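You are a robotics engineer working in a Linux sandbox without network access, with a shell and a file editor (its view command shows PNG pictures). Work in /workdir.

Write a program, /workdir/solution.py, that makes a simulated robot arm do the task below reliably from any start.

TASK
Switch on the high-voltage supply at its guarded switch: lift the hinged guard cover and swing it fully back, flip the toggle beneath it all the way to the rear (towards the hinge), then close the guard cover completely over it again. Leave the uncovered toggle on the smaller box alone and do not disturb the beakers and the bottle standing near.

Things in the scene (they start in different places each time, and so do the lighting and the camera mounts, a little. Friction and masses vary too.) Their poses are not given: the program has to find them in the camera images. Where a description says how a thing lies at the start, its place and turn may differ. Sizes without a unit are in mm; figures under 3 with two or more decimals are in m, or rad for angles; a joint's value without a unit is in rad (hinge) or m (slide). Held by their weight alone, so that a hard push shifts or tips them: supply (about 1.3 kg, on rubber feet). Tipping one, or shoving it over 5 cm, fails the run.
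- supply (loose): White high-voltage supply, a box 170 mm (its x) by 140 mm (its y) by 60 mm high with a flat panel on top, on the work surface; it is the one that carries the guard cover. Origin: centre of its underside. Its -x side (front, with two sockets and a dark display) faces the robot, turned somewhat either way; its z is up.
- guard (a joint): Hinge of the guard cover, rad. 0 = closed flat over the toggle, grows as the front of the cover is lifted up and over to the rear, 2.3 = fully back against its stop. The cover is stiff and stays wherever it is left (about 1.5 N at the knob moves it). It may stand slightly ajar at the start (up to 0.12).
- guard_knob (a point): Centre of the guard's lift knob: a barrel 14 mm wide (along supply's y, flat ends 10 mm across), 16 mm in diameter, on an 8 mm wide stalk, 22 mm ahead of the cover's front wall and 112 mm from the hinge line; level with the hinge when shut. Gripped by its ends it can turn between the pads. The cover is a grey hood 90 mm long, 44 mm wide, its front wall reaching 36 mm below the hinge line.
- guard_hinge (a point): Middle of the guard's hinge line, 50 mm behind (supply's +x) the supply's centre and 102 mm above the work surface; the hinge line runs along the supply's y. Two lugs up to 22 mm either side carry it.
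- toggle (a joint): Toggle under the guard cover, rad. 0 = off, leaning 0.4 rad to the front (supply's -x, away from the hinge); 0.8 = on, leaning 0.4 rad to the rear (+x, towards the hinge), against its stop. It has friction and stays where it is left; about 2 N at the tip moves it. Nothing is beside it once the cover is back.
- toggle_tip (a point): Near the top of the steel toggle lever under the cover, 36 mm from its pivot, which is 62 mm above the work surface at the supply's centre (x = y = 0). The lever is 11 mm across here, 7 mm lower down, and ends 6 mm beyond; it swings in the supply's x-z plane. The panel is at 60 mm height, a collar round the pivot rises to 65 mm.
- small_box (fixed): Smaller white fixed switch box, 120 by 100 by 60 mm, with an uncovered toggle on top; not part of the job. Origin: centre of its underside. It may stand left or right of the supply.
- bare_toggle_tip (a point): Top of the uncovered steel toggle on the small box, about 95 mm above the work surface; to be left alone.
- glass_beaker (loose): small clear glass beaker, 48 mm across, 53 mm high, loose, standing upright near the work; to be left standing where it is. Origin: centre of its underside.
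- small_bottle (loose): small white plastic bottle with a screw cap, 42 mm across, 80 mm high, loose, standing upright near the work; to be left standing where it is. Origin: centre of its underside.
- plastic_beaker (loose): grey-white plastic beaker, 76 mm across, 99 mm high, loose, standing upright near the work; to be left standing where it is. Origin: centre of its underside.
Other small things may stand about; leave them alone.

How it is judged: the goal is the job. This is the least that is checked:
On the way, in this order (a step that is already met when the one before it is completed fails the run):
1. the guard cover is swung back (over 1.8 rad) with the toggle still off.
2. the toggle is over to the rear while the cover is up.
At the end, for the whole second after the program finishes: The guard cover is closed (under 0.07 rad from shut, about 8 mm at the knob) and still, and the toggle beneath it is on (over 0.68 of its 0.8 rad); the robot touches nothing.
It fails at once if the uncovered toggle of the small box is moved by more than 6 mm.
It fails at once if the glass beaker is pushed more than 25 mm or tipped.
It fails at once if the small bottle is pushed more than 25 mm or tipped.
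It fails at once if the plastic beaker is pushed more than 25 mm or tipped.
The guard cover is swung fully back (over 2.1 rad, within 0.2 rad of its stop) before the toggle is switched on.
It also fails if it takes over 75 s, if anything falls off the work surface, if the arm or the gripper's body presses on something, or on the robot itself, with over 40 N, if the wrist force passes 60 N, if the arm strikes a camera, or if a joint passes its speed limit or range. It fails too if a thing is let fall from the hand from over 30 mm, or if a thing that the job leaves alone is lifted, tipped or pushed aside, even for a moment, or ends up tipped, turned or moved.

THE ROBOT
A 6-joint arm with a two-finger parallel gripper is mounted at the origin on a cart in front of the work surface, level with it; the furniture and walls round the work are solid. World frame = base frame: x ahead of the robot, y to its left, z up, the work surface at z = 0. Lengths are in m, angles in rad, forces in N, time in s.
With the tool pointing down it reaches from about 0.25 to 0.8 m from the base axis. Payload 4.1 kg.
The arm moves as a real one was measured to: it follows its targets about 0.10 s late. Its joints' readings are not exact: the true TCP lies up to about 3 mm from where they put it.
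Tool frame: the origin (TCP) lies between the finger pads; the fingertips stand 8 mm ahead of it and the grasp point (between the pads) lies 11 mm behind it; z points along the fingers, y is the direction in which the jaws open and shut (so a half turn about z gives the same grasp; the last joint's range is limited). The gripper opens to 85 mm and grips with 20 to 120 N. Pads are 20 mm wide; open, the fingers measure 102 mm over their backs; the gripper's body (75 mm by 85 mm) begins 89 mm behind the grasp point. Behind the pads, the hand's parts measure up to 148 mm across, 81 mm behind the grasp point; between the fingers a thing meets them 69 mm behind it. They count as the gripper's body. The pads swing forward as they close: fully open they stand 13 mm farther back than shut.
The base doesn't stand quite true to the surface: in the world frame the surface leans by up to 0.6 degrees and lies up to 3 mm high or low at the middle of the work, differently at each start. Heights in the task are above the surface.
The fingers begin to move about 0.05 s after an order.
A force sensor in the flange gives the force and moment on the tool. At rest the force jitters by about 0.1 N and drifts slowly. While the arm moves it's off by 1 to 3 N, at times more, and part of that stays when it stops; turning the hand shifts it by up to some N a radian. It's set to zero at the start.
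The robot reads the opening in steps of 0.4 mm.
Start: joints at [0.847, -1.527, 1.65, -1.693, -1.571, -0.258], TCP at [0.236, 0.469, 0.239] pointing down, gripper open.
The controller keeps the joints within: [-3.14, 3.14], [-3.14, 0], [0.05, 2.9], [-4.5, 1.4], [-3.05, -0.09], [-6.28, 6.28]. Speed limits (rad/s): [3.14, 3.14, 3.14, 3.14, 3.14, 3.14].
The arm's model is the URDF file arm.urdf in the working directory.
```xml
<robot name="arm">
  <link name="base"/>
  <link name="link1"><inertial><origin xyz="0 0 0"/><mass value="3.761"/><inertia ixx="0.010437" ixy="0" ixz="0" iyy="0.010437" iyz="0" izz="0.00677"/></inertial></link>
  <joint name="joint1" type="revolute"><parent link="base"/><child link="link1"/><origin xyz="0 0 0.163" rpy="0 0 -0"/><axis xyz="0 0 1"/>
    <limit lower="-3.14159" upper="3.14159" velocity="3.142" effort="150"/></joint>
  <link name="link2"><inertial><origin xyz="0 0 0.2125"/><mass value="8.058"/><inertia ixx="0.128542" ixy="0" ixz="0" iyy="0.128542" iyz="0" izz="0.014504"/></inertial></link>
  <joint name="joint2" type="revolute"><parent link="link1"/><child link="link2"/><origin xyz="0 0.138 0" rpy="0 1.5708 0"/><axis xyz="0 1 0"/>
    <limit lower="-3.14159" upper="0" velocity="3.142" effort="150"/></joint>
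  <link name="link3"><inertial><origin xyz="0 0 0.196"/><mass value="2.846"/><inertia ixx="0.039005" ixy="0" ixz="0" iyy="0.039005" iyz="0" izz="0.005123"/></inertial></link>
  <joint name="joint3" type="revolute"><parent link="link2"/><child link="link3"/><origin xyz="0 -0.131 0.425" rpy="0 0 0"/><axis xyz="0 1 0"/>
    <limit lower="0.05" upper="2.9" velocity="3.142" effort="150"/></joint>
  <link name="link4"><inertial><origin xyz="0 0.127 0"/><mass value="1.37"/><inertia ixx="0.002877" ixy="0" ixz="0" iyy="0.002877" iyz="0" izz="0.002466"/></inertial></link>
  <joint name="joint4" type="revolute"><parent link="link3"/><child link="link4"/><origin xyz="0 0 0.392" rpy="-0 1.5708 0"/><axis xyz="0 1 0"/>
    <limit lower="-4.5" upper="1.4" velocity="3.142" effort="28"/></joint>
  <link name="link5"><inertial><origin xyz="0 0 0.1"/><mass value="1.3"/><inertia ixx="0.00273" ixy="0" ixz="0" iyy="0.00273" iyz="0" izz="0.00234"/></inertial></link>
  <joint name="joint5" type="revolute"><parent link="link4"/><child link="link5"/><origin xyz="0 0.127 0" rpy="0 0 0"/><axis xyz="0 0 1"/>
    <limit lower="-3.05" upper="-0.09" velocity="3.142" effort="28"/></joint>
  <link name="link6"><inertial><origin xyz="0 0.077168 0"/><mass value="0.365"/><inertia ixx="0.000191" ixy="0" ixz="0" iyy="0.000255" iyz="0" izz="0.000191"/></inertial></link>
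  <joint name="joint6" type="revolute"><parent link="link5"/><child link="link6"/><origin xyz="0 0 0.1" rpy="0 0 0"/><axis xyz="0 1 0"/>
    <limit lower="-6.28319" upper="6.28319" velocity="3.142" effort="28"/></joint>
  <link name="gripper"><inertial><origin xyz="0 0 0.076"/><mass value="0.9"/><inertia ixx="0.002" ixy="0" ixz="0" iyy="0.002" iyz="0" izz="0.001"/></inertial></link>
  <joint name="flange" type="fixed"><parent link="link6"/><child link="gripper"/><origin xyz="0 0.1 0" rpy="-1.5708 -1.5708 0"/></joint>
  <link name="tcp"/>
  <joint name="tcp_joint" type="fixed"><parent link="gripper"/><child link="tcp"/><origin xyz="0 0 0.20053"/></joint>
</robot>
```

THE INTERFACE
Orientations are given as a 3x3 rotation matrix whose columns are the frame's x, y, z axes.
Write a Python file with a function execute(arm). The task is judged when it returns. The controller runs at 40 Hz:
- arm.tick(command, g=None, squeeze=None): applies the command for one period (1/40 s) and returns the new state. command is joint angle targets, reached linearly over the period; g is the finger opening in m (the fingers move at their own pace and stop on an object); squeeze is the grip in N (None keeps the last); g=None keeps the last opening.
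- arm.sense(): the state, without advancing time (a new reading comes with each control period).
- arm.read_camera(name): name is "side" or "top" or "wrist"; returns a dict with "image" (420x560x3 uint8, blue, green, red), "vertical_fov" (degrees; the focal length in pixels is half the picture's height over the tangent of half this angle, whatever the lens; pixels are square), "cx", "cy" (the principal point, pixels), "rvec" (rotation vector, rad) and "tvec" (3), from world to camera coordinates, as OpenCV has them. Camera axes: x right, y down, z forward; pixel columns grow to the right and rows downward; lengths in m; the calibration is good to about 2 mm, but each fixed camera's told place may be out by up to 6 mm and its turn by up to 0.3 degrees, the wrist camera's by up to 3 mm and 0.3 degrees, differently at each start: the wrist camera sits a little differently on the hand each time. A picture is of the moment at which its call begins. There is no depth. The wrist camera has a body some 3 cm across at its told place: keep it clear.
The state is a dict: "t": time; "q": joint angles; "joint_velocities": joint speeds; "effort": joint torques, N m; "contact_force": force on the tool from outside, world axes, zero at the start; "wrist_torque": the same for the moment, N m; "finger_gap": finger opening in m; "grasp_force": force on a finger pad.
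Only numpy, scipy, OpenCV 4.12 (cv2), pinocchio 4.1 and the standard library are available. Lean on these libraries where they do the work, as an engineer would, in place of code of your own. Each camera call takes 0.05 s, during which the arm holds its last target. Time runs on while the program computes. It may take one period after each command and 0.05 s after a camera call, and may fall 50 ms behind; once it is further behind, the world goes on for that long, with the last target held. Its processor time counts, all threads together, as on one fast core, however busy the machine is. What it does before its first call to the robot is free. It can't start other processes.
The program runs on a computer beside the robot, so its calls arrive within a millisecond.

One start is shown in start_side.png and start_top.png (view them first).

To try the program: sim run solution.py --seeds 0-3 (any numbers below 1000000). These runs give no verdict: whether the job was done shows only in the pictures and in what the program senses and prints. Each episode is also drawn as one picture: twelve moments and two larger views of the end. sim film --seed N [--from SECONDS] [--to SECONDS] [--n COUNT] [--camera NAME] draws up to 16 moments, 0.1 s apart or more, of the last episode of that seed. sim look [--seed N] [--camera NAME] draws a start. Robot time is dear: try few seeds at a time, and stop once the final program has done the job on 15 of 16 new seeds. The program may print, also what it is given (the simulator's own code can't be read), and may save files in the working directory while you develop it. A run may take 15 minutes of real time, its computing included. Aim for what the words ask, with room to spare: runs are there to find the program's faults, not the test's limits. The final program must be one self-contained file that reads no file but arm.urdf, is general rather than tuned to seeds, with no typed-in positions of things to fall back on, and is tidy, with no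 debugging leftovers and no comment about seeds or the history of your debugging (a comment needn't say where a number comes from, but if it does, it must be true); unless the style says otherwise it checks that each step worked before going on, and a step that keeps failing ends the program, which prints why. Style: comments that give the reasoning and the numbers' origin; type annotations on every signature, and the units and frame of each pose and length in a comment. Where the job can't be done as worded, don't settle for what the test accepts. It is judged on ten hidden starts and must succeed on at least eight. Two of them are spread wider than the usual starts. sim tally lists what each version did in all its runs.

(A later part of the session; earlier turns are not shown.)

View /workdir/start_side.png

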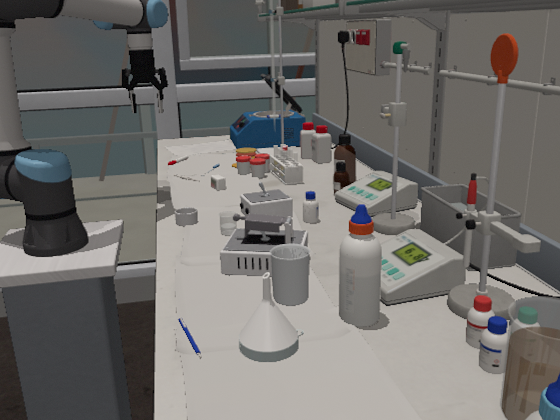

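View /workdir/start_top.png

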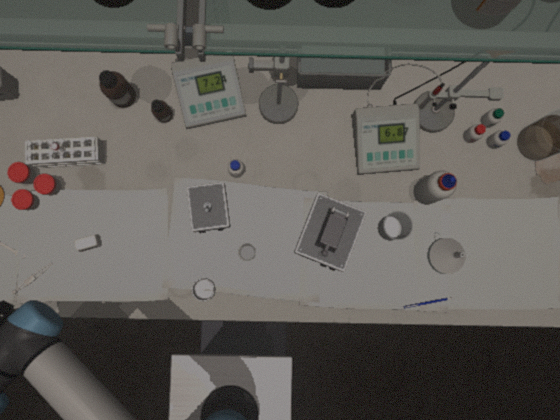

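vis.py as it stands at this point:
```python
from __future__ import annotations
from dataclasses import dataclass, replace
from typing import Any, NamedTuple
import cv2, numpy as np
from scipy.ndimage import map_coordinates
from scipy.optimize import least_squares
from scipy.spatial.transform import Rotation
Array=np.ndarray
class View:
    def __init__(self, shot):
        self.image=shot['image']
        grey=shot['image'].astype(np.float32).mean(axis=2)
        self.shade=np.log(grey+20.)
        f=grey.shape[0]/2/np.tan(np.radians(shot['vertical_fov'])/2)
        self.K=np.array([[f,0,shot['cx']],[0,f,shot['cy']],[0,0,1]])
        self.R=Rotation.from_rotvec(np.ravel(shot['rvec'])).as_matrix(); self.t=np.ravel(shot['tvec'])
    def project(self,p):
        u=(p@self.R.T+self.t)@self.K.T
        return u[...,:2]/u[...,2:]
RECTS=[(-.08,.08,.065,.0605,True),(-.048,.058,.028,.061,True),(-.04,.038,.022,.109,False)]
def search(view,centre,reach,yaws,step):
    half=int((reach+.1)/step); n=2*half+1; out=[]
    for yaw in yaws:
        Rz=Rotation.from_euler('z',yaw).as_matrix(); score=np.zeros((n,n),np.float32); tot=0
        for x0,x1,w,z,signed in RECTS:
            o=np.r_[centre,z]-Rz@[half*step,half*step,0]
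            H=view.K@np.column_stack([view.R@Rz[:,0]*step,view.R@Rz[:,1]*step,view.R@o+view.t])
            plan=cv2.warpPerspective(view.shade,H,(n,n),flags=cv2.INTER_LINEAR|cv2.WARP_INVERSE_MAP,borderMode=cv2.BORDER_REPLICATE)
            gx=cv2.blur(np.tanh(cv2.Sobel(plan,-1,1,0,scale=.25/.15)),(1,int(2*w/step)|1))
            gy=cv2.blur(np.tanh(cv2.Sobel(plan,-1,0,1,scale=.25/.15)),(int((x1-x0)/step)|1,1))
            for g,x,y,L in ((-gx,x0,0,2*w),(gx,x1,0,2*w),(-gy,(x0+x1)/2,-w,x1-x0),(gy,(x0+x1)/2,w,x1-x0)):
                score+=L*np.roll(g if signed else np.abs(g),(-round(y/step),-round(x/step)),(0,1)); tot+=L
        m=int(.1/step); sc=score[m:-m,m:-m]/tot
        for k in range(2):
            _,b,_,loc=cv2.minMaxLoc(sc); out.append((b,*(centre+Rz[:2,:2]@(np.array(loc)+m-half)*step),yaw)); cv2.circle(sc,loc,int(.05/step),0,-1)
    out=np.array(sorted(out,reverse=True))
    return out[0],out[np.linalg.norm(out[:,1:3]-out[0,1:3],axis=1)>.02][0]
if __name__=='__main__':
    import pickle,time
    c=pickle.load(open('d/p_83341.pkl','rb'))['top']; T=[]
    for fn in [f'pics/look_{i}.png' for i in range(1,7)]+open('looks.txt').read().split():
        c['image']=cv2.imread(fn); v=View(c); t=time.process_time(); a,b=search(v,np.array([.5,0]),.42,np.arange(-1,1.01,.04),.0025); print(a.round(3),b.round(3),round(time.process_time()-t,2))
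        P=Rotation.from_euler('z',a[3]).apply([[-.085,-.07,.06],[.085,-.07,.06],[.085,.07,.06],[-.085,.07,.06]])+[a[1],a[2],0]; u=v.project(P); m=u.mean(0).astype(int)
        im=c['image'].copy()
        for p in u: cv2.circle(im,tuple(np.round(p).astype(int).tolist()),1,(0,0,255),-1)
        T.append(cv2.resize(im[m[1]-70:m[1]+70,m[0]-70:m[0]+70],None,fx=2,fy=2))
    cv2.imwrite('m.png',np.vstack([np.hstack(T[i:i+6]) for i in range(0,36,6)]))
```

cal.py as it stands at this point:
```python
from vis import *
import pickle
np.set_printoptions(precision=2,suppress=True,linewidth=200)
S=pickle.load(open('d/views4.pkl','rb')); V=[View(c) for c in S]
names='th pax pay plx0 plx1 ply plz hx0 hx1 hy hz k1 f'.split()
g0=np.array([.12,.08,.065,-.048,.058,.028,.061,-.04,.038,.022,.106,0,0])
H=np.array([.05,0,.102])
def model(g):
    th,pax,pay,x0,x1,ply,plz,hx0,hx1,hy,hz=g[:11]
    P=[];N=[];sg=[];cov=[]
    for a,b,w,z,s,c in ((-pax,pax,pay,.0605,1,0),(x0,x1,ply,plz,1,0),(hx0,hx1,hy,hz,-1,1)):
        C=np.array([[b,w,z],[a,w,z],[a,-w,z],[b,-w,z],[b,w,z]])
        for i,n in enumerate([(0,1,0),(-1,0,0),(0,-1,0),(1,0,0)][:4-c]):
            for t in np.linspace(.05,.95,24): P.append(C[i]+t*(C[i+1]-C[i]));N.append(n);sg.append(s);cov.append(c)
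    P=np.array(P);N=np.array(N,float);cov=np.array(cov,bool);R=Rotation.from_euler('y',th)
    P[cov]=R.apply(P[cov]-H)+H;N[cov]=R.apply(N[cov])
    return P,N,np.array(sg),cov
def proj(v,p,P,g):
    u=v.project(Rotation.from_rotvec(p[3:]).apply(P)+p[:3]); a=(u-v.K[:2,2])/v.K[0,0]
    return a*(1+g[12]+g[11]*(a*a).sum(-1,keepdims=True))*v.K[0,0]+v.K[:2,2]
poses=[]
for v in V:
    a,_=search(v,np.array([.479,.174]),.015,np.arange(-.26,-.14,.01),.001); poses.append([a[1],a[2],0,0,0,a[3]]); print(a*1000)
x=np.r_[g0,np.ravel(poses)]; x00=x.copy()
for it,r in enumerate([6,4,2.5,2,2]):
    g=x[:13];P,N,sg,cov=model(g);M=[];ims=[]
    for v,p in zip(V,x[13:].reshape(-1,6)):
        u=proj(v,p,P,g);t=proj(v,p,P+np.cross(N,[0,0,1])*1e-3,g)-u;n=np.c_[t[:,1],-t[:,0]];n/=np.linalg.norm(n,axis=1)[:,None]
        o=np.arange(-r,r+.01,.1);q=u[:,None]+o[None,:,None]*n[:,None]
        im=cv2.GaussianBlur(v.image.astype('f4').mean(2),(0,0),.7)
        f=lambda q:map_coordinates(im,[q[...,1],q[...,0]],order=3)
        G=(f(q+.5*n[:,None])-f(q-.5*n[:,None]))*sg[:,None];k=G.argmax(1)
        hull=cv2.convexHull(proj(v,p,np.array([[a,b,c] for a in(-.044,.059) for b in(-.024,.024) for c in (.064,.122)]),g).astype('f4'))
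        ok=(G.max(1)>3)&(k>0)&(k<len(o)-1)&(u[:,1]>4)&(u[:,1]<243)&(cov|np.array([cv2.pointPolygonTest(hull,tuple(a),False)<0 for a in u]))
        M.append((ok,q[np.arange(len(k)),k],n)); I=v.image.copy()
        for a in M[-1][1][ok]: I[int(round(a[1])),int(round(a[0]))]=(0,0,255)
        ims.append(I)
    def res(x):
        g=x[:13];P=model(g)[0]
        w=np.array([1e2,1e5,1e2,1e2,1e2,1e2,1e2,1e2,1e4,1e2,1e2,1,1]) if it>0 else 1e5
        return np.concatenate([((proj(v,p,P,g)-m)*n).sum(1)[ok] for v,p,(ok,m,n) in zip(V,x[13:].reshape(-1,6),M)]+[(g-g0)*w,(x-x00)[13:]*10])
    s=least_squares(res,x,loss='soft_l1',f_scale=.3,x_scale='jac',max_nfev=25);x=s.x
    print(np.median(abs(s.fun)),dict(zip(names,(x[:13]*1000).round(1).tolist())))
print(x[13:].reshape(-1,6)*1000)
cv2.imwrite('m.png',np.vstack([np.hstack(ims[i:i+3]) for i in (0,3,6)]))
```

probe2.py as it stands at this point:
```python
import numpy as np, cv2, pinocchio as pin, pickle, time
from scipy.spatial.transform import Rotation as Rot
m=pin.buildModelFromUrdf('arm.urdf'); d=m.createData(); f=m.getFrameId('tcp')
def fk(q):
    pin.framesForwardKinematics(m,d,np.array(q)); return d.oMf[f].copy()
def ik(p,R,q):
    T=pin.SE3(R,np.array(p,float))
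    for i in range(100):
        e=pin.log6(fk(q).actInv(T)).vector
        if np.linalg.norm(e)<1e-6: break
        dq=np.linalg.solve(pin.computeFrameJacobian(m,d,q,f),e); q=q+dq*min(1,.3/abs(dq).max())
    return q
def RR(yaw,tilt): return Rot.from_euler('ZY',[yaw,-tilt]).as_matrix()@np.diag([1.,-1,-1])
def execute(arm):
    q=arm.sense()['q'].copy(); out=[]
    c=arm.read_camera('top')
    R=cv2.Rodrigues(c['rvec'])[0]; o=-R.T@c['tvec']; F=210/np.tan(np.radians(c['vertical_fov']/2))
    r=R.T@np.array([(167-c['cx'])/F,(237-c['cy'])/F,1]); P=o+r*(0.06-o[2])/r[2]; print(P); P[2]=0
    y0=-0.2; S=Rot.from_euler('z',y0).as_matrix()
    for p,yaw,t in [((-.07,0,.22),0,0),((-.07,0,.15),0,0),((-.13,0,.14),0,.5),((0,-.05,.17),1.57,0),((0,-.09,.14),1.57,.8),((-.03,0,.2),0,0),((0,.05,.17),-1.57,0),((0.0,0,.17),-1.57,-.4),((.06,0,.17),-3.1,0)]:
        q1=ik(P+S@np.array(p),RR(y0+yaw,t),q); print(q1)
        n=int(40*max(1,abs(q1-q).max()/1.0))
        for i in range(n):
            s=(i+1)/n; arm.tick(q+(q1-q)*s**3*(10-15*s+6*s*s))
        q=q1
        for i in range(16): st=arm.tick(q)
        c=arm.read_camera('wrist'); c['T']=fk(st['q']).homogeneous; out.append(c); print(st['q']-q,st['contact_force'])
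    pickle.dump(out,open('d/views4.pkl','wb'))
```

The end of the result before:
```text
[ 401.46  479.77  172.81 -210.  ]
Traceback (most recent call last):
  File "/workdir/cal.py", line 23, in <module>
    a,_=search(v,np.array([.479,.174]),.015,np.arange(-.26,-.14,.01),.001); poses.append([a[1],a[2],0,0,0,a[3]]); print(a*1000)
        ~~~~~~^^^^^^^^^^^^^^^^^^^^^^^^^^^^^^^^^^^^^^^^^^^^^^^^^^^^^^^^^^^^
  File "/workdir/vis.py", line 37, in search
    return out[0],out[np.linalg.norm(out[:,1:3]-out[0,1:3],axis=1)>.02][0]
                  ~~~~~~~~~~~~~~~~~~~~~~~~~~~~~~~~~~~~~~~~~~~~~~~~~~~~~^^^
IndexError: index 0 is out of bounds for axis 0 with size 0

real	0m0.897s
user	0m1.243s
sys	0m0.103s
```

```bash
cd /workdir; sed -i 's/    return out\[0\],out\[np.linalg.*/    return out[0],out[np.argmax(np.linalg.norm(out[:,1:3]-out[0,1:3],axis=1)>.02)]/' vis.py; time python3 cal.py
```

```text
[ 401.46  479.77  172.81 -210.  ]
[ 344.32  475.86  173.65 -210.  ]
[ 400.17  479.77  172.81 -210.  ]
[ 421.21  477.04  174.38 -190.  ]
[ 443.46  480.63  176.71 -220.  ]
[ 380.59  478.77  173.03 -230.  ]
[ 412.46  479.98  173.79 -210.  ]
[ 488.76  480.19  174.76 -220.  ]
[ 471.77  477.04  174.4  -200.  ]
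0.25748463670477933 {'th': 120.0, 'pax': 80.0, 'pay': 65.0, 'plx0': -48.0, 'plx1': 58.0, 'ply': 28.2, 'plz': 61.0, 'hx0': -40.0, 'hx1': 38.0, 'hy': 21.7, 'hz': 106.0, 'k1': 0.0, 'f': 0.0}
0.2059218546805176 {'th': 114.8, 'pax': 80.0, 'pay': 65.0, 'plx0': -48.8, 'plx1': 57.3, 'ply': 28.3, 'plz': 61.5, 'hx0': -39.4, 'hx1': 38.0, 'hy': 21.6, 'hz': 106.6, 'k1': -2.6, 'f': 6.3}
0.2061539597167803 {'th': 114.1, 'pax': 80.0, 'pay': 65.0, 'plx0': -48.8, 'plx1': 57.3, 'ply': 28.3, 'plz': 61.5, 'hx0': -39.3, 'hx1': 38.0, 'hy': 21.6, 'hz': 106.6, 'k1': -4.5, 'f': 1.9}
0.19657611432634944 {'th': 115.0, 'pax': 80.0, 'pay': 65.0, 'plx0': -48.8, 'plx1': 57.3, 'ply': 28.3, 'plz': 61.5, 'hx0': -39.2, 'hx1': 38.0, 'hy': 21.6, 'hz': 106.6, 'k1': -9.7, 'f': 0.4}
0.1969626580321341 {'th': 114.7, 'pax': 80.0, 'pay': 65.0, 'plx0': -48.8, 'plx1': 57.3, 'ply': 28.3, 'plz': 61.5, 'hx0': -39.2, 'hx1': 38.0, 'hy': 21.6, 'hz': 106.6, 'k1': -10.4, 'f': 0.4}
[[ 471.64  174.88   -7.6    12.96   64.94 -213.44]
 [ 474.55  173.82   -6.31    5.55    2.71 -215.8 ]
 [ 482.45  172.15   -6.86   12.77   -3.79 -209.93]
 [ 477.21  172.1     3.25  -23.69   13.03 -215.63]
 [ 480.49  178.39   -2.61   -0.66   16.65 -213.67]
 [ 479.31  174.15   -7.24    8.35   -0.13 -215.55]
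 [ 478.45  173.84   -6.13    4.24   -7.02 -214.97]
 [ 479.15  176.76   -4.77    2.3     1.71 -218.32]
 [ 474.72  172.98    3.46  -22.3    38.95 -215.23]]

real	0m9.950s
user	0m22.240s
sys	0m0.218s
```

```bash
cd /workdir; sed -i 's/g0=np.array(\[.12,.08,.065,-.048,.058/g0=np.array([.12,.079,.064,-.048,.057/; s/poses.append(\[a\[1\],a\[2\],0,0,0,a\[3\]\]); print(a\*1000)/poses.append([a[1],a[2],-.002,0,0,-.215])/; s/(x-x00)\[13:\]\*10/(x-x00)[13:]*60/' cal.py; python3 cal.py | tail -10
python3 - <<'E'
from vis import *
import pickle
d=pickle.load(open('d/p_83341.pkl','rb')); t,s=View(d['top']),View(d['side'])
def ray(v,u,z):
    o=-v.R.T@v.t; r=v.R.T@np.linalg.solve(v.K,[*u,1]); return o+r*(z-o[2])/r[2]
I=cv2.resize(s.image,None,fx=2,fy=2)
for z,c in ((.45,(0,0,255)),(.55,(0,255,0)),(.65,(255,0,0))):
    a,b=ray(t,(0,59),z),ray(t,(559,45),z); print(a,b); u=s.project(np.array([a-(b-a),b]))*2
    cv2.line(I,tuple(u[0].astype(int).tolist()),tuple(u[1].astype(int).tolist()),c,1)
print('pole',ray(t,(273,103),.02),'wash',ray(t,(433,182),.05))
cv2.imwrite('m2.png',I)
E
```

View /workdir/m2.png

```text
0.1970064501992883 {'th': 114.8, 'pax': 79.0, 'pay': 64.1, 'plx0': -48.3, 'plx1': 56.5, 'ply': 27.9, 'plz': 61.5, 'hx0': -38.9, 'hx1': 38.0, 'hy': 21.3, 'hz': 106.0, 'k1': -14.1, 'f': 2.9}
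[[ 478.95  172.95   -2.99    6.74    0.53 -215.6 ]
 [ 474.56  173.41   -2.81    5.41    1.9  -215.74]
 [ 480.27  172.19   -3.47   12.67   -2.34 -210.06]
 [ 479.79  174.25   -2.4    -4.31    9.04 -215.1 ]
 [ 480.23  176.46   -0.04   -0.46   19.01 -213.07]
 [ 479.22  173.78   -3.33    9.11    6.01 -215.21]
 [ 478.    173.68   -2.73    4.44   -3.88 -215.14]
 [ 478.43  175.28   -1.98    2.63    4.53 -217.51]
 [ 474.53  173.19    6.89  -22.31   42.68 -215.05]]
[0.79405857 0.39900025 0.45      ] [ 0.7900035  -0.64338674  0.45      ]
[0.75303701 0.34782865 0.55      ] [ 0.74940949 -0.58465278  0.55      ]
[0.71201545 0.29665706 0.65      ] [ 0.70881548 -0.52591881  0.65      ]
pole [ 0.82659043 -0.11212182  0.02      ] wash [ 0.59502961 -0.51921399  0.05      ]
```

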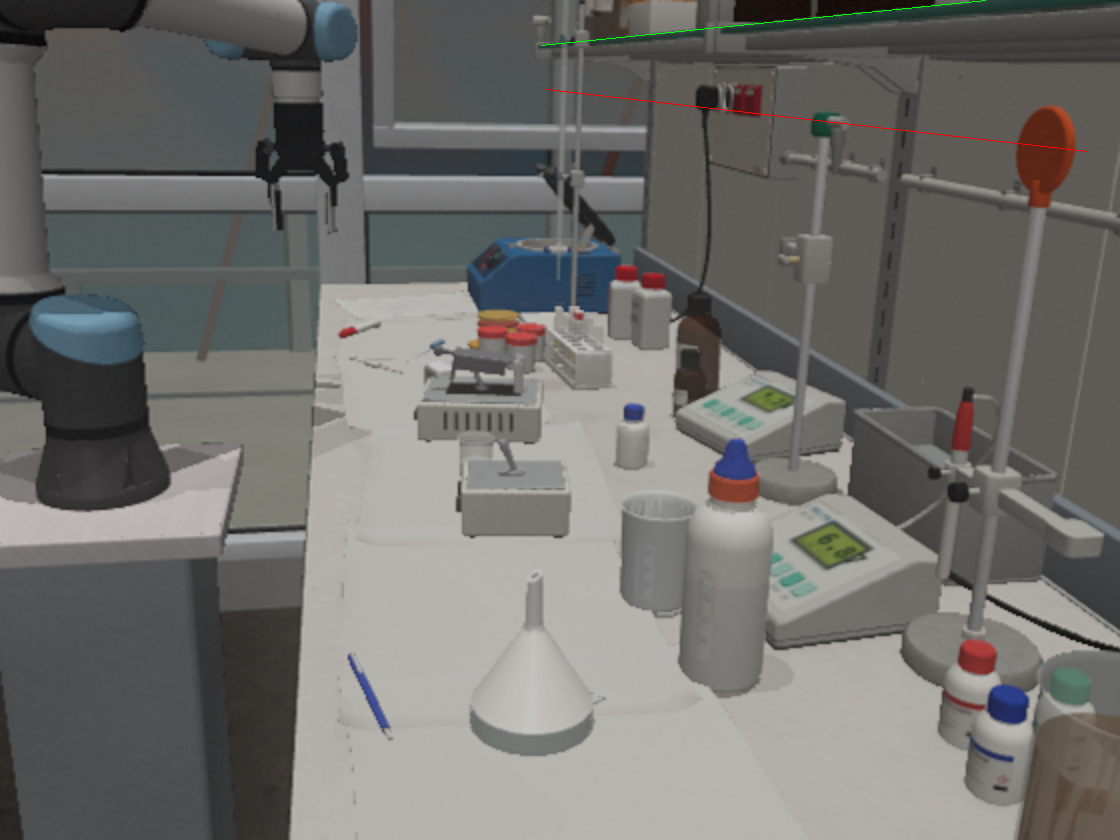

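```bash
cd /workdir; cat > solution.py <<'E'
"""Switch on the guarded high-voltage supply: cover back, toggle over, cover shut.

The top camera finds the supply roughly. An edge model fitted to three wrist
pictures then gives its pose, the cover's angle and the wrist camera's mounting
error. The cover is led along its arc by the knob, yielding to side forces, and
the toggle is pushed over with the shut fingers. Each stop is found by feel and
each result is checked before the next step.

Units are m, rad, N and s; image positions are in pixels (px). Frames:
  world   the robot's base: x ahead, y left, z up
  supply  centre of its underside: x to the rear (the hinge), z up
  cover   moves with the cover; the same as the supply frame when it is shut
  tool    at the TCP: z along the fingers, y the way the jaws move
  camera  as in OpenCV
"Measured" sizes were triangulated from wrist pictures; the other sizes of things
come from the task's description.
"""
from __future__ import annotations

from typing import Any, Callable, NamedTuple

import cv2
import numpy as np
import pinocchio as pin
from scipy.ndimage import map_coordinates
from scipy.optimize import least_squares
from scipy.spatial.transform import Rotation

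Array = np.ndarray

# The supply. Lengths in m, supply frame; joint angles in rad.
HINGE = np.array([0.050, 0.0, 0.102])
KNOB_ARM = 0.112                   # hinge line to the knob's centre
KNOB_WIDTH = 0.014
GUARD_BACK = 2.3                   # the cover's rear stop
GUARD_AJAR = 0.06                  # middle of the 0 to 0.12 it starts at
PIVOT = np.array([0.0, 0.0, 0.062])
LEVER = 0.036                      # the toggle's pivot to its tip
LEVER_RADIUS = 0.005               # half of 11 mm at the tip, a little less below it
TOGGLE_ON = 0.8                    # upright at half of this
PANEL_CENTRE = np.array([0.0, 0.0, 0.060])


class Outline(NamedTuple):
    """A level rectangle, symmetric in y (m; supply frame, or cover frame if on_cover)."""
    front: float
    rear: float
    half_width: float
    height: float
    polarity: int                  # +1: brighter outside than inside, -1: darker
    on_cover: bool


RIM = Outline(-0.085, 0.085, 0.070, 0.058, -1, False)      # the white case's rounded edge
PANEL = Outline(-0.079, 0.079, 0.064, 0.0605, 1, False)    # grey panel, measured
PLATE = Outline(-0.0483, 0.0565, 0.028, 0.0615, 1, False)  # black switch plate, measured
HOOD = Outline(-0.039, 0.038, 0.0214, 0.106, -1, True)     # the cover's flat top, measured

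# The hand. Lengths in m.
DT = 1 / 40                        # s, the control period
LEAN = 0.3                         # rad towards the robot: keeps the wrist away from the open
                                   # cover and from the shelf and stands at the back of the bench
GRIP = 20.0                        # N; the least there is, so that the knob can turn in the pads
JAWS_OPEN = 0.044                  # 15 mm clear of each end of the knob
FINGERTIP = 0.008                  # tool z of the fingertips
PAD_HALF_WIDTH = 0.010             # along tool x
KNOB_DEPTH = 0.002                 # knob behind the TCP: its flat ends lie 5 mm inside the pads'
                                   # edges, and the pads' corners pass 8 mm from the cover's wall
STAND_OFF = 0.045                  # back along the fingers, before and after a contact
ATTEMPTS = 3


class StepFailed(Exception):
    """A step did not have the result it should; the message says how."""


def about(axis: str, angle: float) -> Array:
    """Matrix of a turn by angle (rad) about a coordinate axis."""
    return Rotation.from_euler(axis, angle).as_matrix()


def swung(points: Array, guard: float) -> Array:
    """Cover-frame points (m) in the supply frame, with the cover at guard (rad)."""
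    return (points - HINGE) @ about("y", guard).T + HINGE


def knob_at(guard: float) -> Array:
    """The knob's centre (m, supply frame) with the cover at guard (rad)."""
    return swung(HINGE - [KNOB_ARM, 0, 0], guard)


class Scene(NamedTuple):
    """What is known about the supply and about the camera that sees it."""
    origin: Array                  # m, of the supply frame in the world
    turn: Array                    # rad, rotation vector from supply to world
    guard: float                   # rad, the cover's angle
    mount: Array                   # wrist camera's error: turn (rad), shift (m), camera frame

    @property
    def axes(self) -> Array:
        """The supply's axes in the world."""
        return Rotation.from_rotvec(self.turn).as_matrix()

    def world(self, points: Array) -> Array:
        """Supply-frame points (m) in the world frame."""
        return np.asarray(points) @ self.axes.T + self.origin

    def pack(self) -> Array:
        return np.r_[self.origin, self.turn, self.guard, self.mount]

    @staticmethod
    def unpack(values: Array) -> Scene:
        return Scene(values[:3], values[3:6], float(values[6]), values[7:13])


# ---------------------------------------------------------------------- vision

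class View:
    """A picture with its calibration."""

    def __init__(self, shot: dict[str, Any]) -> None:
        # In log brightness an edge is as strong in shadow as in light; the
        # added 20 levels keep the noise of black areas from making edges.
        self.shade = np.log(shot["image"].astype(np.float32).mean(axis=2) + 20)
        focal = self.shade.shape[0] / 2 / np.tan(np.radians(shot["vertical_fov"]) / 2)
        self.lens = np.array([[focal, 0, shot["cx"]], [0, focal, shot["cy"]], [0, 0, 1]])
        self.rotation = Rotation.from_rotvec(np.ravel(shot["rvec"])).as_matrix()
        self.shift = np.ravel(shot["tvec"])             # m; with rotation, world to camera
        self.last_row = self.shade.shape[0]             # px; rows below may show the fingers

    def project(self, points: Array, mount: Array) -> Array:
        """Pixels of world points (m), given the camera's error as in Scene.mount."""
        seen = points @ self.rotation.T + self.shift
        seen = (seen @ Rotation.from_rotvec(mount[:3]).as_matrix().T + mount[3:]) @ self.lens.T
        return seen[..., :2] / seen[..., 2:]

    def pixels(self, scene: Scene, points: Array) -> Array:
        """Pixels of supply-frame points (m)."""
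        return self.project(scene.world(points), scene.mount)

    def sample(self, pixels: Array) -> Array:
        """Log brightness at fractional pixels."""
        return map_coordinates(self.shade, [pixels[..., 1], pixels[..., 0]],
                               order=1, mode="nearest")


def search_supply(view: View, centre: Array, reach: Array, yaws: Array,
                  cell: float) -> tuple[Scene, float]:
    """Try the supply's outlines at every place and yaw; return the best and its score (to 1).

    centre, and reach either side of it, are world x, y (m); cell (m) is the grid's step.
    """
    half = int((np.linalg.norm(reach) + 0.1) / cell)    # 0.1 m more holds the outlines
    size = 2 * half + 1
    steps = np.arange(-half, half + 1, dtype=np.float32) * cell
    grid = np.stack(np.meshgrid(steps, steps), axis=-1)
    found = []
    for yaw in yaws:
        axes = about("z", yaw)
        score, total = np.zeros((size, size), np.float32), 0.0
        for front, rear, width, height, polarity, _ in (RIM, PANEL, PLATE, HOOD):
            # A plan of the outline's plane in which its sides run along rows and columns.
            corner = np.r_[centre, height] - axes @ [half * cell, half * cell, 0]
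            to_image = view.lens @ np.column_stack([view.rotation @ axes[:, :2] * cell,
                                                    view.rotation @ corner + view.shift])
            plan = cv2.warpPerspective(view.shade, to_image, (size, size),
                                       flags=cv2.INTER_LINEAR | cv2.WARP_INVERSE_MAP,
                                       borderMode=cv2.BORDER_REPLICATE)
            # Steps over some 12 % count alike, so a whole faint outline beats one strong line.
            across = cv2.blur(np.tanh(cv2.Sobel(plan, -1, 1, 0, scale=2)),
                              (1, int(2 * width / cell) | 1))
            along = cv2.blur(np.tanh(cv2.Sobel(plan, -1, 0, 1, scale=2)),
                             (int((rear - front) / cell) | 1, 1))
            middle = (front + rear) / 2
            for rise, x, y, length in ((-across, front, 0, 2 * width),
                                       (across, rear, 0, 2 * width),
                                       (-along, middle, -width, rear - front),
                                       (along, middle, width, rear - front)):
                score += polarity * length * np.roll(rise, (-round(y / cell), -round(x / cell)),
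                                                     (0, 1))
                total += length
        places = cv2.transform(grid, axes[:2, :2])
        _, best, _, (column, row) = cv2.minMaxLoc(score, cv2.inRange(places, -reach, reach))
        found.append((Scene(np.r_[centre + places[row, column], 0], np.array([0, 0, yaw]),
                            GUARD_AJAR, np.zeros(6)), best / total))
    return max(found, key=lambda candidate: candidate[1])


class EdgeModel:
    """Points along the sharp outlines, with their directions (m, supply or cover frame)."""

    def __init__(self) -> None:
        rows = []
        for front, rear, width, height, polarity, on_cover in (PANEL, PLATE, HOOD):
            corners = np.array([[rear, width, height], [front, width, height],
                                [front, -width, height], [rear, -width, height]])
            for side in range(3 if on_cover else 4):    # the hood's rear runs on to the hinge
                start, run = corners[side], corners[(side + 1) % 4] - corners[side]
                rows += [[*(start + share * run), *(run / np.linalg.norm(run)), polarity, on_cover]
                         for share in np.linspace(0.06, 0.94, 24)]
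        table = np.array(rows)
        self.points, self.directions = table[:, :3], table[:, 3:6]
        self.polarity, self.on_cover = table[:, 6], table[:, 7] > 0

    def at(self, guard: float, slide: float = 0.0) -> Array:
        """The points (m, supply frame), slid (m) along their edges, with the cover at guard."""
        points = self.points + slide * self.directions
        return np.where(self.on_cover[:, None], swung(points, guard), points)


EDGES = EdgeModel()


def box_corners(x: tuple[float, float], half_width: float, z: tuple[float, float]) -> Array:
    """Corners of a box that is symmetric in y (m)."""
    return np.array([[a, b, c] for a in x for b in (-half_width, half_width) for c in z])


def visible(view: View, scene: Scene, pixels: Array) -> Array:
    """Which of the edge points, at these pixels, the camera can see."""
    def behind(box: Array) -> Array:
        hull = cv2.convexHull(view.pixels(scene, box).astype(np.float32))
        return np.array([cv2.pointPolygonTest(hull, tuple(p), False) >= 0 for p in pixels])

    # Boxes about 2 mm larger than the parts (m, cover frame; the lugs' in the supply frame).
    knob = behind(swung(box_corners((-0.072, -0.036), 0.009, (0.093, 0.111)), scene.guard))
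    hood = behind(swung(box_corners((-0.042, 0.050), 0.024, (0.066, 0.108)), scene.guard))
    lugs = behind(box_corners((0.042, 0.058), 0.024, (0.060, 0.110)))
    framed = np.all((pixels > 6) & (pixels < [view.shade.shape[1] - 6, view.last_row - 6]), axis=1)
    top_turned_away = scene.guard > 1.0
    return framed & ~knob & ~np.where(EDGES.on_cover, top_turned_away, hood | lugs)


class Matches(NamedTuple):
    """For each edge point: whether it is in view and was found, where (px), and its normal."""
    in_view: Array
    found: Array
    pixels: Array
    normals: Array


def match_edges(view: View, scene: Scene, reach: float) -> Matches:
    """Find the strongest step of the right polarity within reach (px) of each edge point."""
    pixels = view.pixels(scene, EDGES.at(scene.guard))
    along = view.pixels(scene, EDGES.at(scene.guard, 0.001)) - pixels
    along /= np.linalg.norm(along, axis=1, keepdims=True)
    outward = np.column_stack([-along[:, 1], along[:, 0]])
    offsets = np.arange(-reach - 2, reach + 2, 0.125)   # 2 px (16 samples) spare for the blur
    lines = pixels[:, None] + offsets[:, None] * outward[:, None]
    # Plain brightness here: the logarithm would draw each edge towards its dark side.
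    profiles = np.mean([np.exp(view.sample(lines + k * along[:, None])) for k in range(-2, 3)], 0)
    profiles = cv2.GaussianBlur(profiles, (33, 1), 5) / profiles.mean(axis=1, keepdims=True)
    rise = (np.gradient(profiles, 0.125, axis=1) * EDGES.polarity[:, None])[:, 16:-16]
    best = rise.argmax(axis=1)
    in_view = visible(view, scene, pixels)
    clear = (rise.max(axis=1) > 0.02) & (best > 0) & (best < rise.shape[1] - 1)
    return Matches(in_view, in_view & clear, lines[np.arange(len(best)), best + 16], outward)


def fit_scene(views: list[View], starts: list[Scene], prior: Scene, spread: Array) -> Scene:
    """Fit the edge model to the views, beginning in each from its own start.

    spread is the doubt in the prior, in the order and units of Scene.pack().
    """
    def as_seen(values: Array) -> list[Scene]:
        # The joints' errors differ from pose to pose, so each view may shift by some 0.3 mm.
        scene = Scene.unpack(prior.pack() + values[:13] * spread)
        return [scene._replace(origin=scene.origin + 0.0003 * shift)
                for shift in values[13:].reshape(-1, 3)]

    def misses(values: Array) -> Array:
        return np.array([np.sum((view.pixels(seen, EDGES.at(seen.guard)) - match.pixels)
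                                * match.normals, axis=1)
                         for view, seen, match in zip(views, as_seen(values), matches)])

    values = np.zeros(13 + 3 * len(views))
    for reach in (6.0, 3.5, 2.0):
        matches = [match_edges(view, start, reach) for view, start in zip(views, starts)]
        found = np.array([match.found for match in matches])
        values = least_squares(lambda v: np.r_[misses(v)[found], v], values,
                               loss="soft_l1", f_scale=0.5, max_nfev=12).x
        starts = as_seen(values)

    in_view = np.array([match.in_view for match in matches])
    agree = found & (np.abs(misses(values)) < 1.0)
    for name, part in (("panel", ~EDGES.on_cover), ("cover", EDGES.on_cover)):
        if np.sum(agree & part) < 0.4 * np.sum(in_view & part):
            raise StepFailed(f"the {name}'s edges do not match the wrist pictures")
    return Scene.unpack(prior.pack() + values[:13] * spread)


def toggle_angle(view: View, scene: Scene) -> float:
    """The toggle's angle (rad): where its steel tip stands out most from the black plate."""
    angles = np.arange(-0.1, TOGGLE_ON + 0.11, 0.02)
    ring = np.column_stack([f(np.linspace(0, 2 * np.pi, 32, endpoint=False))
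                            for f in (np.cos, np.sin)])
    contrast = []
    for angle in angles:
        tip = PIVOT + about("y", angle - TOGGLE_ON / 2) @ [0, 0, LEVER]
        centre, side = view.pixels(scene, np.array([tip, tip + [0, LEVER_RADIUS, 0]]))
        radius = np.linalg.norm(side - centre)
        contrast.append(np.mean(view.sample(centre + 0.7 * radius * ring)
                                - view.sample(centre + 1.5 * radius * ring)))
    if max(contrast) < 0.1:
        raise StepFailed("the toggle cannot be seen")
    return float(angles[np.argmax(contrast)])


# ---------------------------------------------------------------------- motion

def ease(seconds: float) -> Array:
    """Minimum-jerk progress from 0 to 1, one value for each control period."""
    share = np.linspace(0, 1, int(np.ceil(seconds / DT)) + 1)[1:]
    return share ** 3 * (10 - 15 * share + 6 * share ** 2)


class Robot:
    """Cartesian control of the arm. Positions (m) and axes are the tool's, in the world."""

    def __init__(self, arm: Any) -> None:
        self.model = pin.buildModelFromUrdf("arm.urdf")
        self.data = self.model.createData()
        self.frame = self.model.getFrameId("tcp")
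        self.arm = arm
        self.state = arm.sense()
        self.command = np.array(self.state["q"], float)
        self.target = self.forward(self.command)
        self.forces = [np.array(self.state["contact_force"])]

    def forward(self, joints: Array) -> pin.SE3:
        pin.framesForwardKinematics(self.model, self.data, np.asarray(joints))
        return self.data.oMf[self.frame].copy()

    def inverse(self, goal: pin.SE3) -> Array:
        """Joint angles (rad) for a tool pose, by Newton's method from the last command."""
        joints = self.command.copy()
        for _ in range(60):
            error = pin.log6(self.forward(joints).actInv(goal)).vector
            if np.linalg.norm(error) < 1e-6:
                if np.all((joints > self.model.lowerPositionLimit + 0.03)
                          & (joints < self.model.upperPositionLimit - 0.03)):
                    return joints
                break
            step = np.linalg.solve(
                pin.computeFrameJacobian(self.model, self.data, joints, self.frame), error)
            joints = joints + step * min(1.0, 0.3 / np.abs(step).max())
        raise StepFailed(f"the arm cannot reach {np.round(goal.translation, 3)}")

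    @property
    def position(self) -> Array:
        """Where the TCP is by the joints' readings (m, world)."""
        return self.forward(self.state["q"]).translation

    def force(self, periods: int = 3) -> Array:
        """Force on the tool (N, world), averaged over the last periods."""
        return np.mean(self.forces[-periods:], axis=0)

    def tick(self, joints: Array, gap: float | None = None) -> None:
        self.command = joints
        self.state = self.arm.tick(joints, g=gap, squeeze=GRIP)
        self.forces.append(np.array(self.state["contact_force"]))

    def wait(self, seconds: float, gap: float | None = None) -> None:
        for _ in range(round(seconds / DT)):
            self.tick(self.command, gap)

    def step_to(self, position: Array, gap: float | None = None) -> None:
        """Command a nearby position for one period, with the tool's axes as they are."""
        self.target = pin.SE3(self.target.rotation, np.array(position))
        self.tick(self.inverse(self.target), gap)

    def slide_to(self, position: Array, speed: float = 0.07) -> None:
        """Move in a straight line at a mean speed (m/s), with the tool's axes as they are."""
        start = self.target.translation.copy()
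        for share in ease(max(0.3, np.linalg.norm(position - start) / speed)):
            self.step_to(start + share * (position - start))

    def travel_to(self, position: Array, axes: Array) -> None:
        """Move through free space, in joint space. The peak speed is 1.9 times the mean,
        so a mean of 1.2 rad/s uses under three quarters of the joints' limit."""
        goal = pin.SE3(axes, position)
        start, end = self.command, self.inverse(goal)
        distance = np.linalg.norm(position - self.target.translation)
        for share in ease(max(0.6, np.abs(end - start).max() / 1.2, 0.5 + distance / 0.3)):
            self.tick(start + share * (end - start))
        self.target = goal

    def approach(self, position: Array) -> None:
        """Slide to a position that should be free; go back if something is in the way."""
        start, rest = self.target.translation.copy(), self.force()
        for share in ease(1.0):
            self.step_to(start + share * (position - start))
            if np.linalg.norm(self.force() - rest) > 10.0:  # N, thrice the error in motion
                self.slide_to(start)
                raise StepFailed("the fingers met something on the way in")

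    def withdraw(self) -> None:
        """Draw back along the fingers."""
        self.slide_to(self.target.translation - STAND_OFF * self.target.rotation[:, 2])

    def wrist_view(self) -> View:
        """A wrist picture once the arm has caught up with its target."""
        self.wait(0.3)
        view = View(self.arm.read_camera("wrist"))
        tips = self.forward(self.state["q"]).act(np.array([PAD_HALF_WIDTH, 0, FINGERTIP]))
        view.last_row = view.project(tips, np.zeros(6))[1]
        return view


# --------------------------------------------------------------------- the job

class Job:
    """The steps of the task. Each may be run again after it has raised StepFailed."""

    def __init__(self, arm: Any) -> None:
        self.robot = Robot(arm)
        self.scene: Scene
        view = View(arm.read_camera("wrist"))
        # The wrist camera's place (m, tool frame).
        self.eye = self.robot.target.actInv(-view.rotation.T @ view.shift)

    def hand_axes(self, lean: float = LEAN, spin: float = 0.0) -> Array:
        """Tool axes (world): down, jaws along the hinge line, then leant and spun (rad)."""
        return self.scene.axes @ about("y", -lean) @ about("z", spin) @ about("x", np.pi)

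    def look(self, distance: float, lean: float = LEAN, spin: float = 0.0) -> View:
        """Picture the panel from distance (m). A sight line all but parallel to the
        fingers puts it in the upper half of the picture, which they leave free."""
        axes = self.hand_axes(lean, spin)
        sight = self.eye + distance * np.array([-0.05, 0, 1])       # m, tool frame
        self.robot.travel_to(self.scene.world(PANEL_CENTRE) - axes @ sight, axes)
        return self.robot.wrist_view()

    def locate(self) -> None:
        """Find the supply's pose and the cover's angle."""
        shots = [self.robot.arm.read_camera("top") for _ in range(3)]   # averaged against noise
        top = View({**shots[0], "image": np.mean([shot["image"] for shot in shots], axis=0)})
        # All the bench that the arm can work on (world x 0.28 to 0.76 m, y within 0.45 m),
        # and any yaw that leaves the supply's front towards the robot.
        self.scene, score = search_supply(top, np.array([0.52, 0.0]), np.array([0.24, 0.45]),
                                          np.arange(-1.2, 1.21, 0.04), 0.0025)
        if score < 0.2:
            raise StepFailed("the top camera does not show the supply")
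        self.robot.wait(DT, JAWS_OPEN)
        views, starts = [], []
        # Views half a turn apart separate the camera's error from the supply's place; the last
        # is taken as the hand will work. At 0.37 m the whole panel fits above the fingers.
        for lean, spin in ((0.1, 1.5), (0.1, -1.5), (LEAN, 0.0)):
            views.append(self.look(0.37, lean, spin))
            self.scene, _ = search_supply(views[-1], self.scene.origin[:2], np.full(2, 0.025),
                                          self.scene.turn[2] + np.arange(-0.06, 0.061, 0.01), 0.001)
            starts.append(self.scene)
        # Doubts: about the task's bounds on the surface, the cover and the camera's mount.
        spread = Scene(np.array([0.01, 0.01, 0.004]), np.array([0.006, 0.006, 0.05]), 0.08,
                       np.repeat([0.004, 0.002], 3)).pack()
        self.scene = fit_scene(views, starts, self.scene, spread)

    def inspect(self) -> View:
        """Look again, and take in any small shift of the supply or the cover."""
        view = self.look(0.33)
        start, _ = search_supply(view, self.scene.origin[:2], np.full(2, 0.02),
                                 self.scene.turn[2] + np.arange(-0.06, 0.061, 0.01), 0.001)
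        # It can only have slid or turned on the surface; the camera's error is known by now.
        spread = Scene(np.array([0.003, 0.003, 0.0001]), np.array([0.0005, 0.0005, 0.02]), 0.08,
                       np.zeros(6)).pack()
        self.scene = fit_scene([view], [start._replace(guard=self.scene.guard)], self.scene, spread)
        return view

    def grip_knob(self) -> Array:
        """Take the knob by its ends; return the force reading (N, world) of the free hand."""
        robot, axes = self.robot, self.hand_axes()
        grip = self.scene.world(knob_at(self.scene.guard)) + KNOB_DEPTH * axes[:, 2]
        robot.wait(DT, JAWS_OPEN)
        robot.travel_to(grip - STAND_OFF * axes[:, 2], axes)
        robot.approach(grip)
        near = KNOB_WIDTH + 0.010
        robot.wait(0.4, near)
        rest = robot.force(6)
        # Close slowly and give way to whichever pad touches first, so as not to shove the supply.
        for gap in np.linspace(near, KNOB_WIDTH - 0.004, 36):
            side_force = (robot.force() - rest) @ axes[:, 1]
            robot.step_to(robot.target.translation + give(side_force, 0.7) * axes[:, 1], gap)
        robot.wait(0.3, 0.0)
        if not self.holds_knob():
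            gap = robot.state["finger_gap"]
            self.release()
            raise StepFailed(f"the fingers closed to {1000 * gap:.1f} mm, not on the knob")
        return rest

    def holds_knob(self) -> bool:
        """Within 3 mm tells the knob from its stalk (8 mm), the cover and thin air."""
        return abs(self.robot.state["finger_gap"] - KNOB_WIDTH) < 0.003

    def release(self) -> None:
        self.robot.wait(0.5, JAWS_OPEN)
        self.robot.withdraw()

    def swing_cover(self, stop: float, sense: int) -> None:
        """Lead the cover to its stop at angle stop (rad): sense is +1 to open, -1 to shut."""
        robot, scene = self.robot, self.scene
        rest = self.grip_knob()
        offset = robot.target.translation - scene.world(knob_at(scene.guard))   # m, world
        # Sweep at a mean 0.45 rad/s to 0.07 rad (8 mm) short of the stop, then creep at
        # 0.07 rad/s, so that the arm's 0.1 s lag carries it under 1 mm too far.
        near = stop - sense * min(0.07, max(sense * (stop - scene.guard), 0.0))
        sweep = scene.guard + (near - scene.guard) * ease(0.2 + abs(near - scene.guard) / 0.45)
        creep = np.arange(near, stop + sense * 0.06, sense * 0.07 * DT)
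        try:
            for angle in np.r_[sweep, creep]:
                cover = scene.axes @ about("y", angle)      # x to the hinge, z the way it opens
                load = (robot.force() - rest) @ cover       # N, cover frame
                offset += cover[:, :2] @ give(load[:2], 2.5)
                robot.step_to(scene.world(knob_at(angle)) + offset)
                self.scene = scene._replace(guard=float(np.clip(angle, 0, GUARD_BACK)))
                if not self.holds_knob():
                    raise StepFailed(f"the knob slipped out at {angle:.2f} rad")
                if np.linalg.norm(load) > 20.0:
                    raise StepFailed(f"the cover jammed at {angle:.2f} rad")
                if sense * (angle - near) > 0 and -sense * load[2] > 6.0:
                    break
            robot.slide_to(robot.position - sense * 0.0005 * cover[:, 2])
        finally:
            self.release()

    def open_cover(self) -> None:
        self.swing_cover(GUARD_BACK, 1)
        print("toggle", toggle_angle(self.inspect(), self.scene))

    def flip_toggle(self) -> None:
        """Push the toggle to its rear stop with the side of the shut fingers."""
        robot, scene, axes = self.robot, self.scene, self.hand_axes()
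        rear = scene.axes[:, 0]
        edge = axes @ [PAD_HALF_WIDTH, 0, FINGERTIP]
        start = scene.world([-0.028, 0, 0.089]) - edge
        robot.wait(DT, 0.0)
        robot.travel_to(start - STAND_OFF * axes[:, 2], axes)
        robot.approach(start)
        robot.wait(0.3)
        rest = robot.force(6)
        for travel in np.arange(0, 0.040, 0.012 * DT):
            robot.step_to(start + travel * rear)
            if (rest - robot.force()) @ rear > 7.0:
                break
        robot.slide_to(robot.position - 0.008 * rear)
        robot.withdraw()
        robot.wait(DT, JAWS_OPEN)
        print("toggle", toggle_angle(self.inspect(), self.scene))

    def close_cover(self) -> None:
        self.swing_cover(0.0, -1)
        self.inspect()
        print("guard", self.scene.guard)


def give(force: Array, dead_band: float) -> Array:
    """How far (m) to yield in one period to each force (N) beyond the dead band (N)."""
    return 0.0005 * DT * (force - np.clip(force, -dead_band, dead_band))


def execute(arm: Any) -> None:
    cv2.setNumThreads(1)
    job = Job(arm)
    for step in (job.locate, job.open_cover, job.flip_toggle, job.close_cover):
        for attempt in range(1, 2):
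            try:
                step()
                break
            except StepFailed as why:
                print(f"{step.__name__}, attempt {attempt}: {why}")
        else:
            print(f"Giving up: {step.__name__} keeps failing.")
            return
    print("The supply is switched on and its guard is shut.")
E
cat > dev.py <<'E'
import numpy as np, pickle, sys, types, time
S=types.ModuleType('S'); sys.modules['S']=S; exec(compile(open('solution.py').read(),'solution.py','exec'),S.__dict__)
np.set_printoptions(precision=1,suppress=True,linewidth=200)
class W:
    def __init__(s,a): s.a=a; s.log=[]; s.shots=[]; s.ev=[]; s.fits=[]; s.t=0
    def sense(s): return s.a.sense()
    def tick(s,c,g=None,squeeze=None):
        st=s.a.tick(c,g=g,squeeze=squeeze); s.t=st['t']; s.log.append((dict(st),np.array(c))); return st
    def read_camera(s,n):
        c=s.a.read_camera(n); s.shots.append((n,s.t,c)); return c
def execute(arm,hook=None):
    w=W(arm); saved=dict(S.__dict__); savedJ=dict(S.Job.__dict__)
    def fit(*a):
        r=saved['fit_scene'](*a); print('%.1f fit'%w.t,r.pack()*1000); w.fits.append((len(w.shots)-1,r.pack())); return r
    def search(*a):
        r=saved['search_supply'](*a); w.ev.append((w.t,'search',r[0].pack(),r[1])); return r
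    def tog(*a):
        r=saved['toggle_angle'](*a); print('  toggle seen %.2f'%r); return r
    S.fit_scene=fit; S.search_supply=search; S.toggle_angle=tog
    def mk(n):
        def f(self,*a):
            w.ev.append((w.t,n))
            try: return savedJ[n](self,*a)
            finally:
                w.ev.append((w.t,'/'+n))
                if n=='inspect': w.read_camera('side')
        f.__name__=n; return f
    N=['grip_knob','release','flip_toggle','inspect']
    for n in N: setattr(S.Job,n,mk(n))
    if hook: hook(S,w)
    try: S.execute(w)
    finally:
        print('scores',[round(e[3],2) for e in w.ev if e[1]=='search'])
        fn='d/r_%07d.pkl'%int(abs(w.shots[1][2]['tvec'][0])*1e7); print(fn)
        pickle.dump((w.log,w.shots,w.ev,w.fits),open(fn,'wb'))
        S.__dict__.update(saved)
        for n in N: setattr(S.Job,n,savedJ[n])
E
python3 - <<'E'
import solution as S, pickle, numpy as np, time
np.set_printoptions(precision=1,suppress=True,linewidth=200)
t=time.time()
sc,s=S.search_supply(S.View(pickle.load(open('d/p_83341.pkl','rb'))['top']),np.array([.52,0]),np.array([.24,.45]),np.arange(-1.2,1.21,.04),.0025);print(sc,s,time.time()-t)
V=[S.View(c) for c in pickle.load(open('d/views4.pkl','rb'))]
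for idx in ([3,6,5],[4,7,2]):
  vs=[V[i] for i in idx]; st=[]
  for v in vs:
    v.last_row=245; a,s=S.search_supply(v,sc.origin[:2],np.full(2,.025),sc.turn[2]+np.arange(-.06,.061,.01),.001); st.append(a); print(a.pack()*1000,s)
  t=time.time();print(S.fit_scene(vs,st,a,np.r_[.01,.01,.004,.006,.006,.05,.08,np.repeat([.004,.002],3)]).pack()*1000,time.time()-t)
E
python3 -c "import matplotlib; print(matplotlib.__version__)"
```

```text
Scene(origin=array([0.5, 0.2, 0. ]), turn=array([ 0. ,  0. , -0.2]), guard=0.06, mount=array([0., 0., 0., 0., 0., 0.])) 0.43609858021571873 1.0675978660583496
[ 480.2  173.8    0.     0.     0.  -210.    60.     0.     0.     0.     0.     0.     0. ] 0.3751739094634321
[ 477.1  173.5    0.     0.     0.  -220.    60.     0.     0.     0.     0.     0.     0. ] 0.36420399621010047
[ 480.   172.8    0.     0.     0.  -220.    60.     0.     0.     0.     0.     0.     0. ] 0.2975664317213507
[ 478.8  174.1   -1.7    0.6    4.9 -214.3   85.4   -4.6   -3.3   -0.     2.    -2.2    0.1] 0.2506520748138428
[ 481.6  175.6    0.     0.     0.  -210.    60.     0.     0.     0.     0.     0.     0. ] 0.3132503543464718
[ 478.3  174.2    0.     0.     0.  -220.    60.     0.     0.     0.     0.     0.     0. ] 0.4275124787794736
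[ 478.7  171.1    0.     0.     0.  -200.    60.     0.     0.     0.     0.     0.     0. ] 0.3848988635067306
[ 479.9  174.4    0.7   -0.3    2.5 -191.1  112.6   -1.    -6.9   23.8    2.7   -0.8    2.1] 0.21229910850524902
Traceback (most recent call last):
  File "<string>", line 1, in <module>
    import matplotlib; print(matplotlib.__version__)
    ^^^^^^^^^^^^^^^^^
ModuleNotFoundError: No module named 'matplotlib'
```

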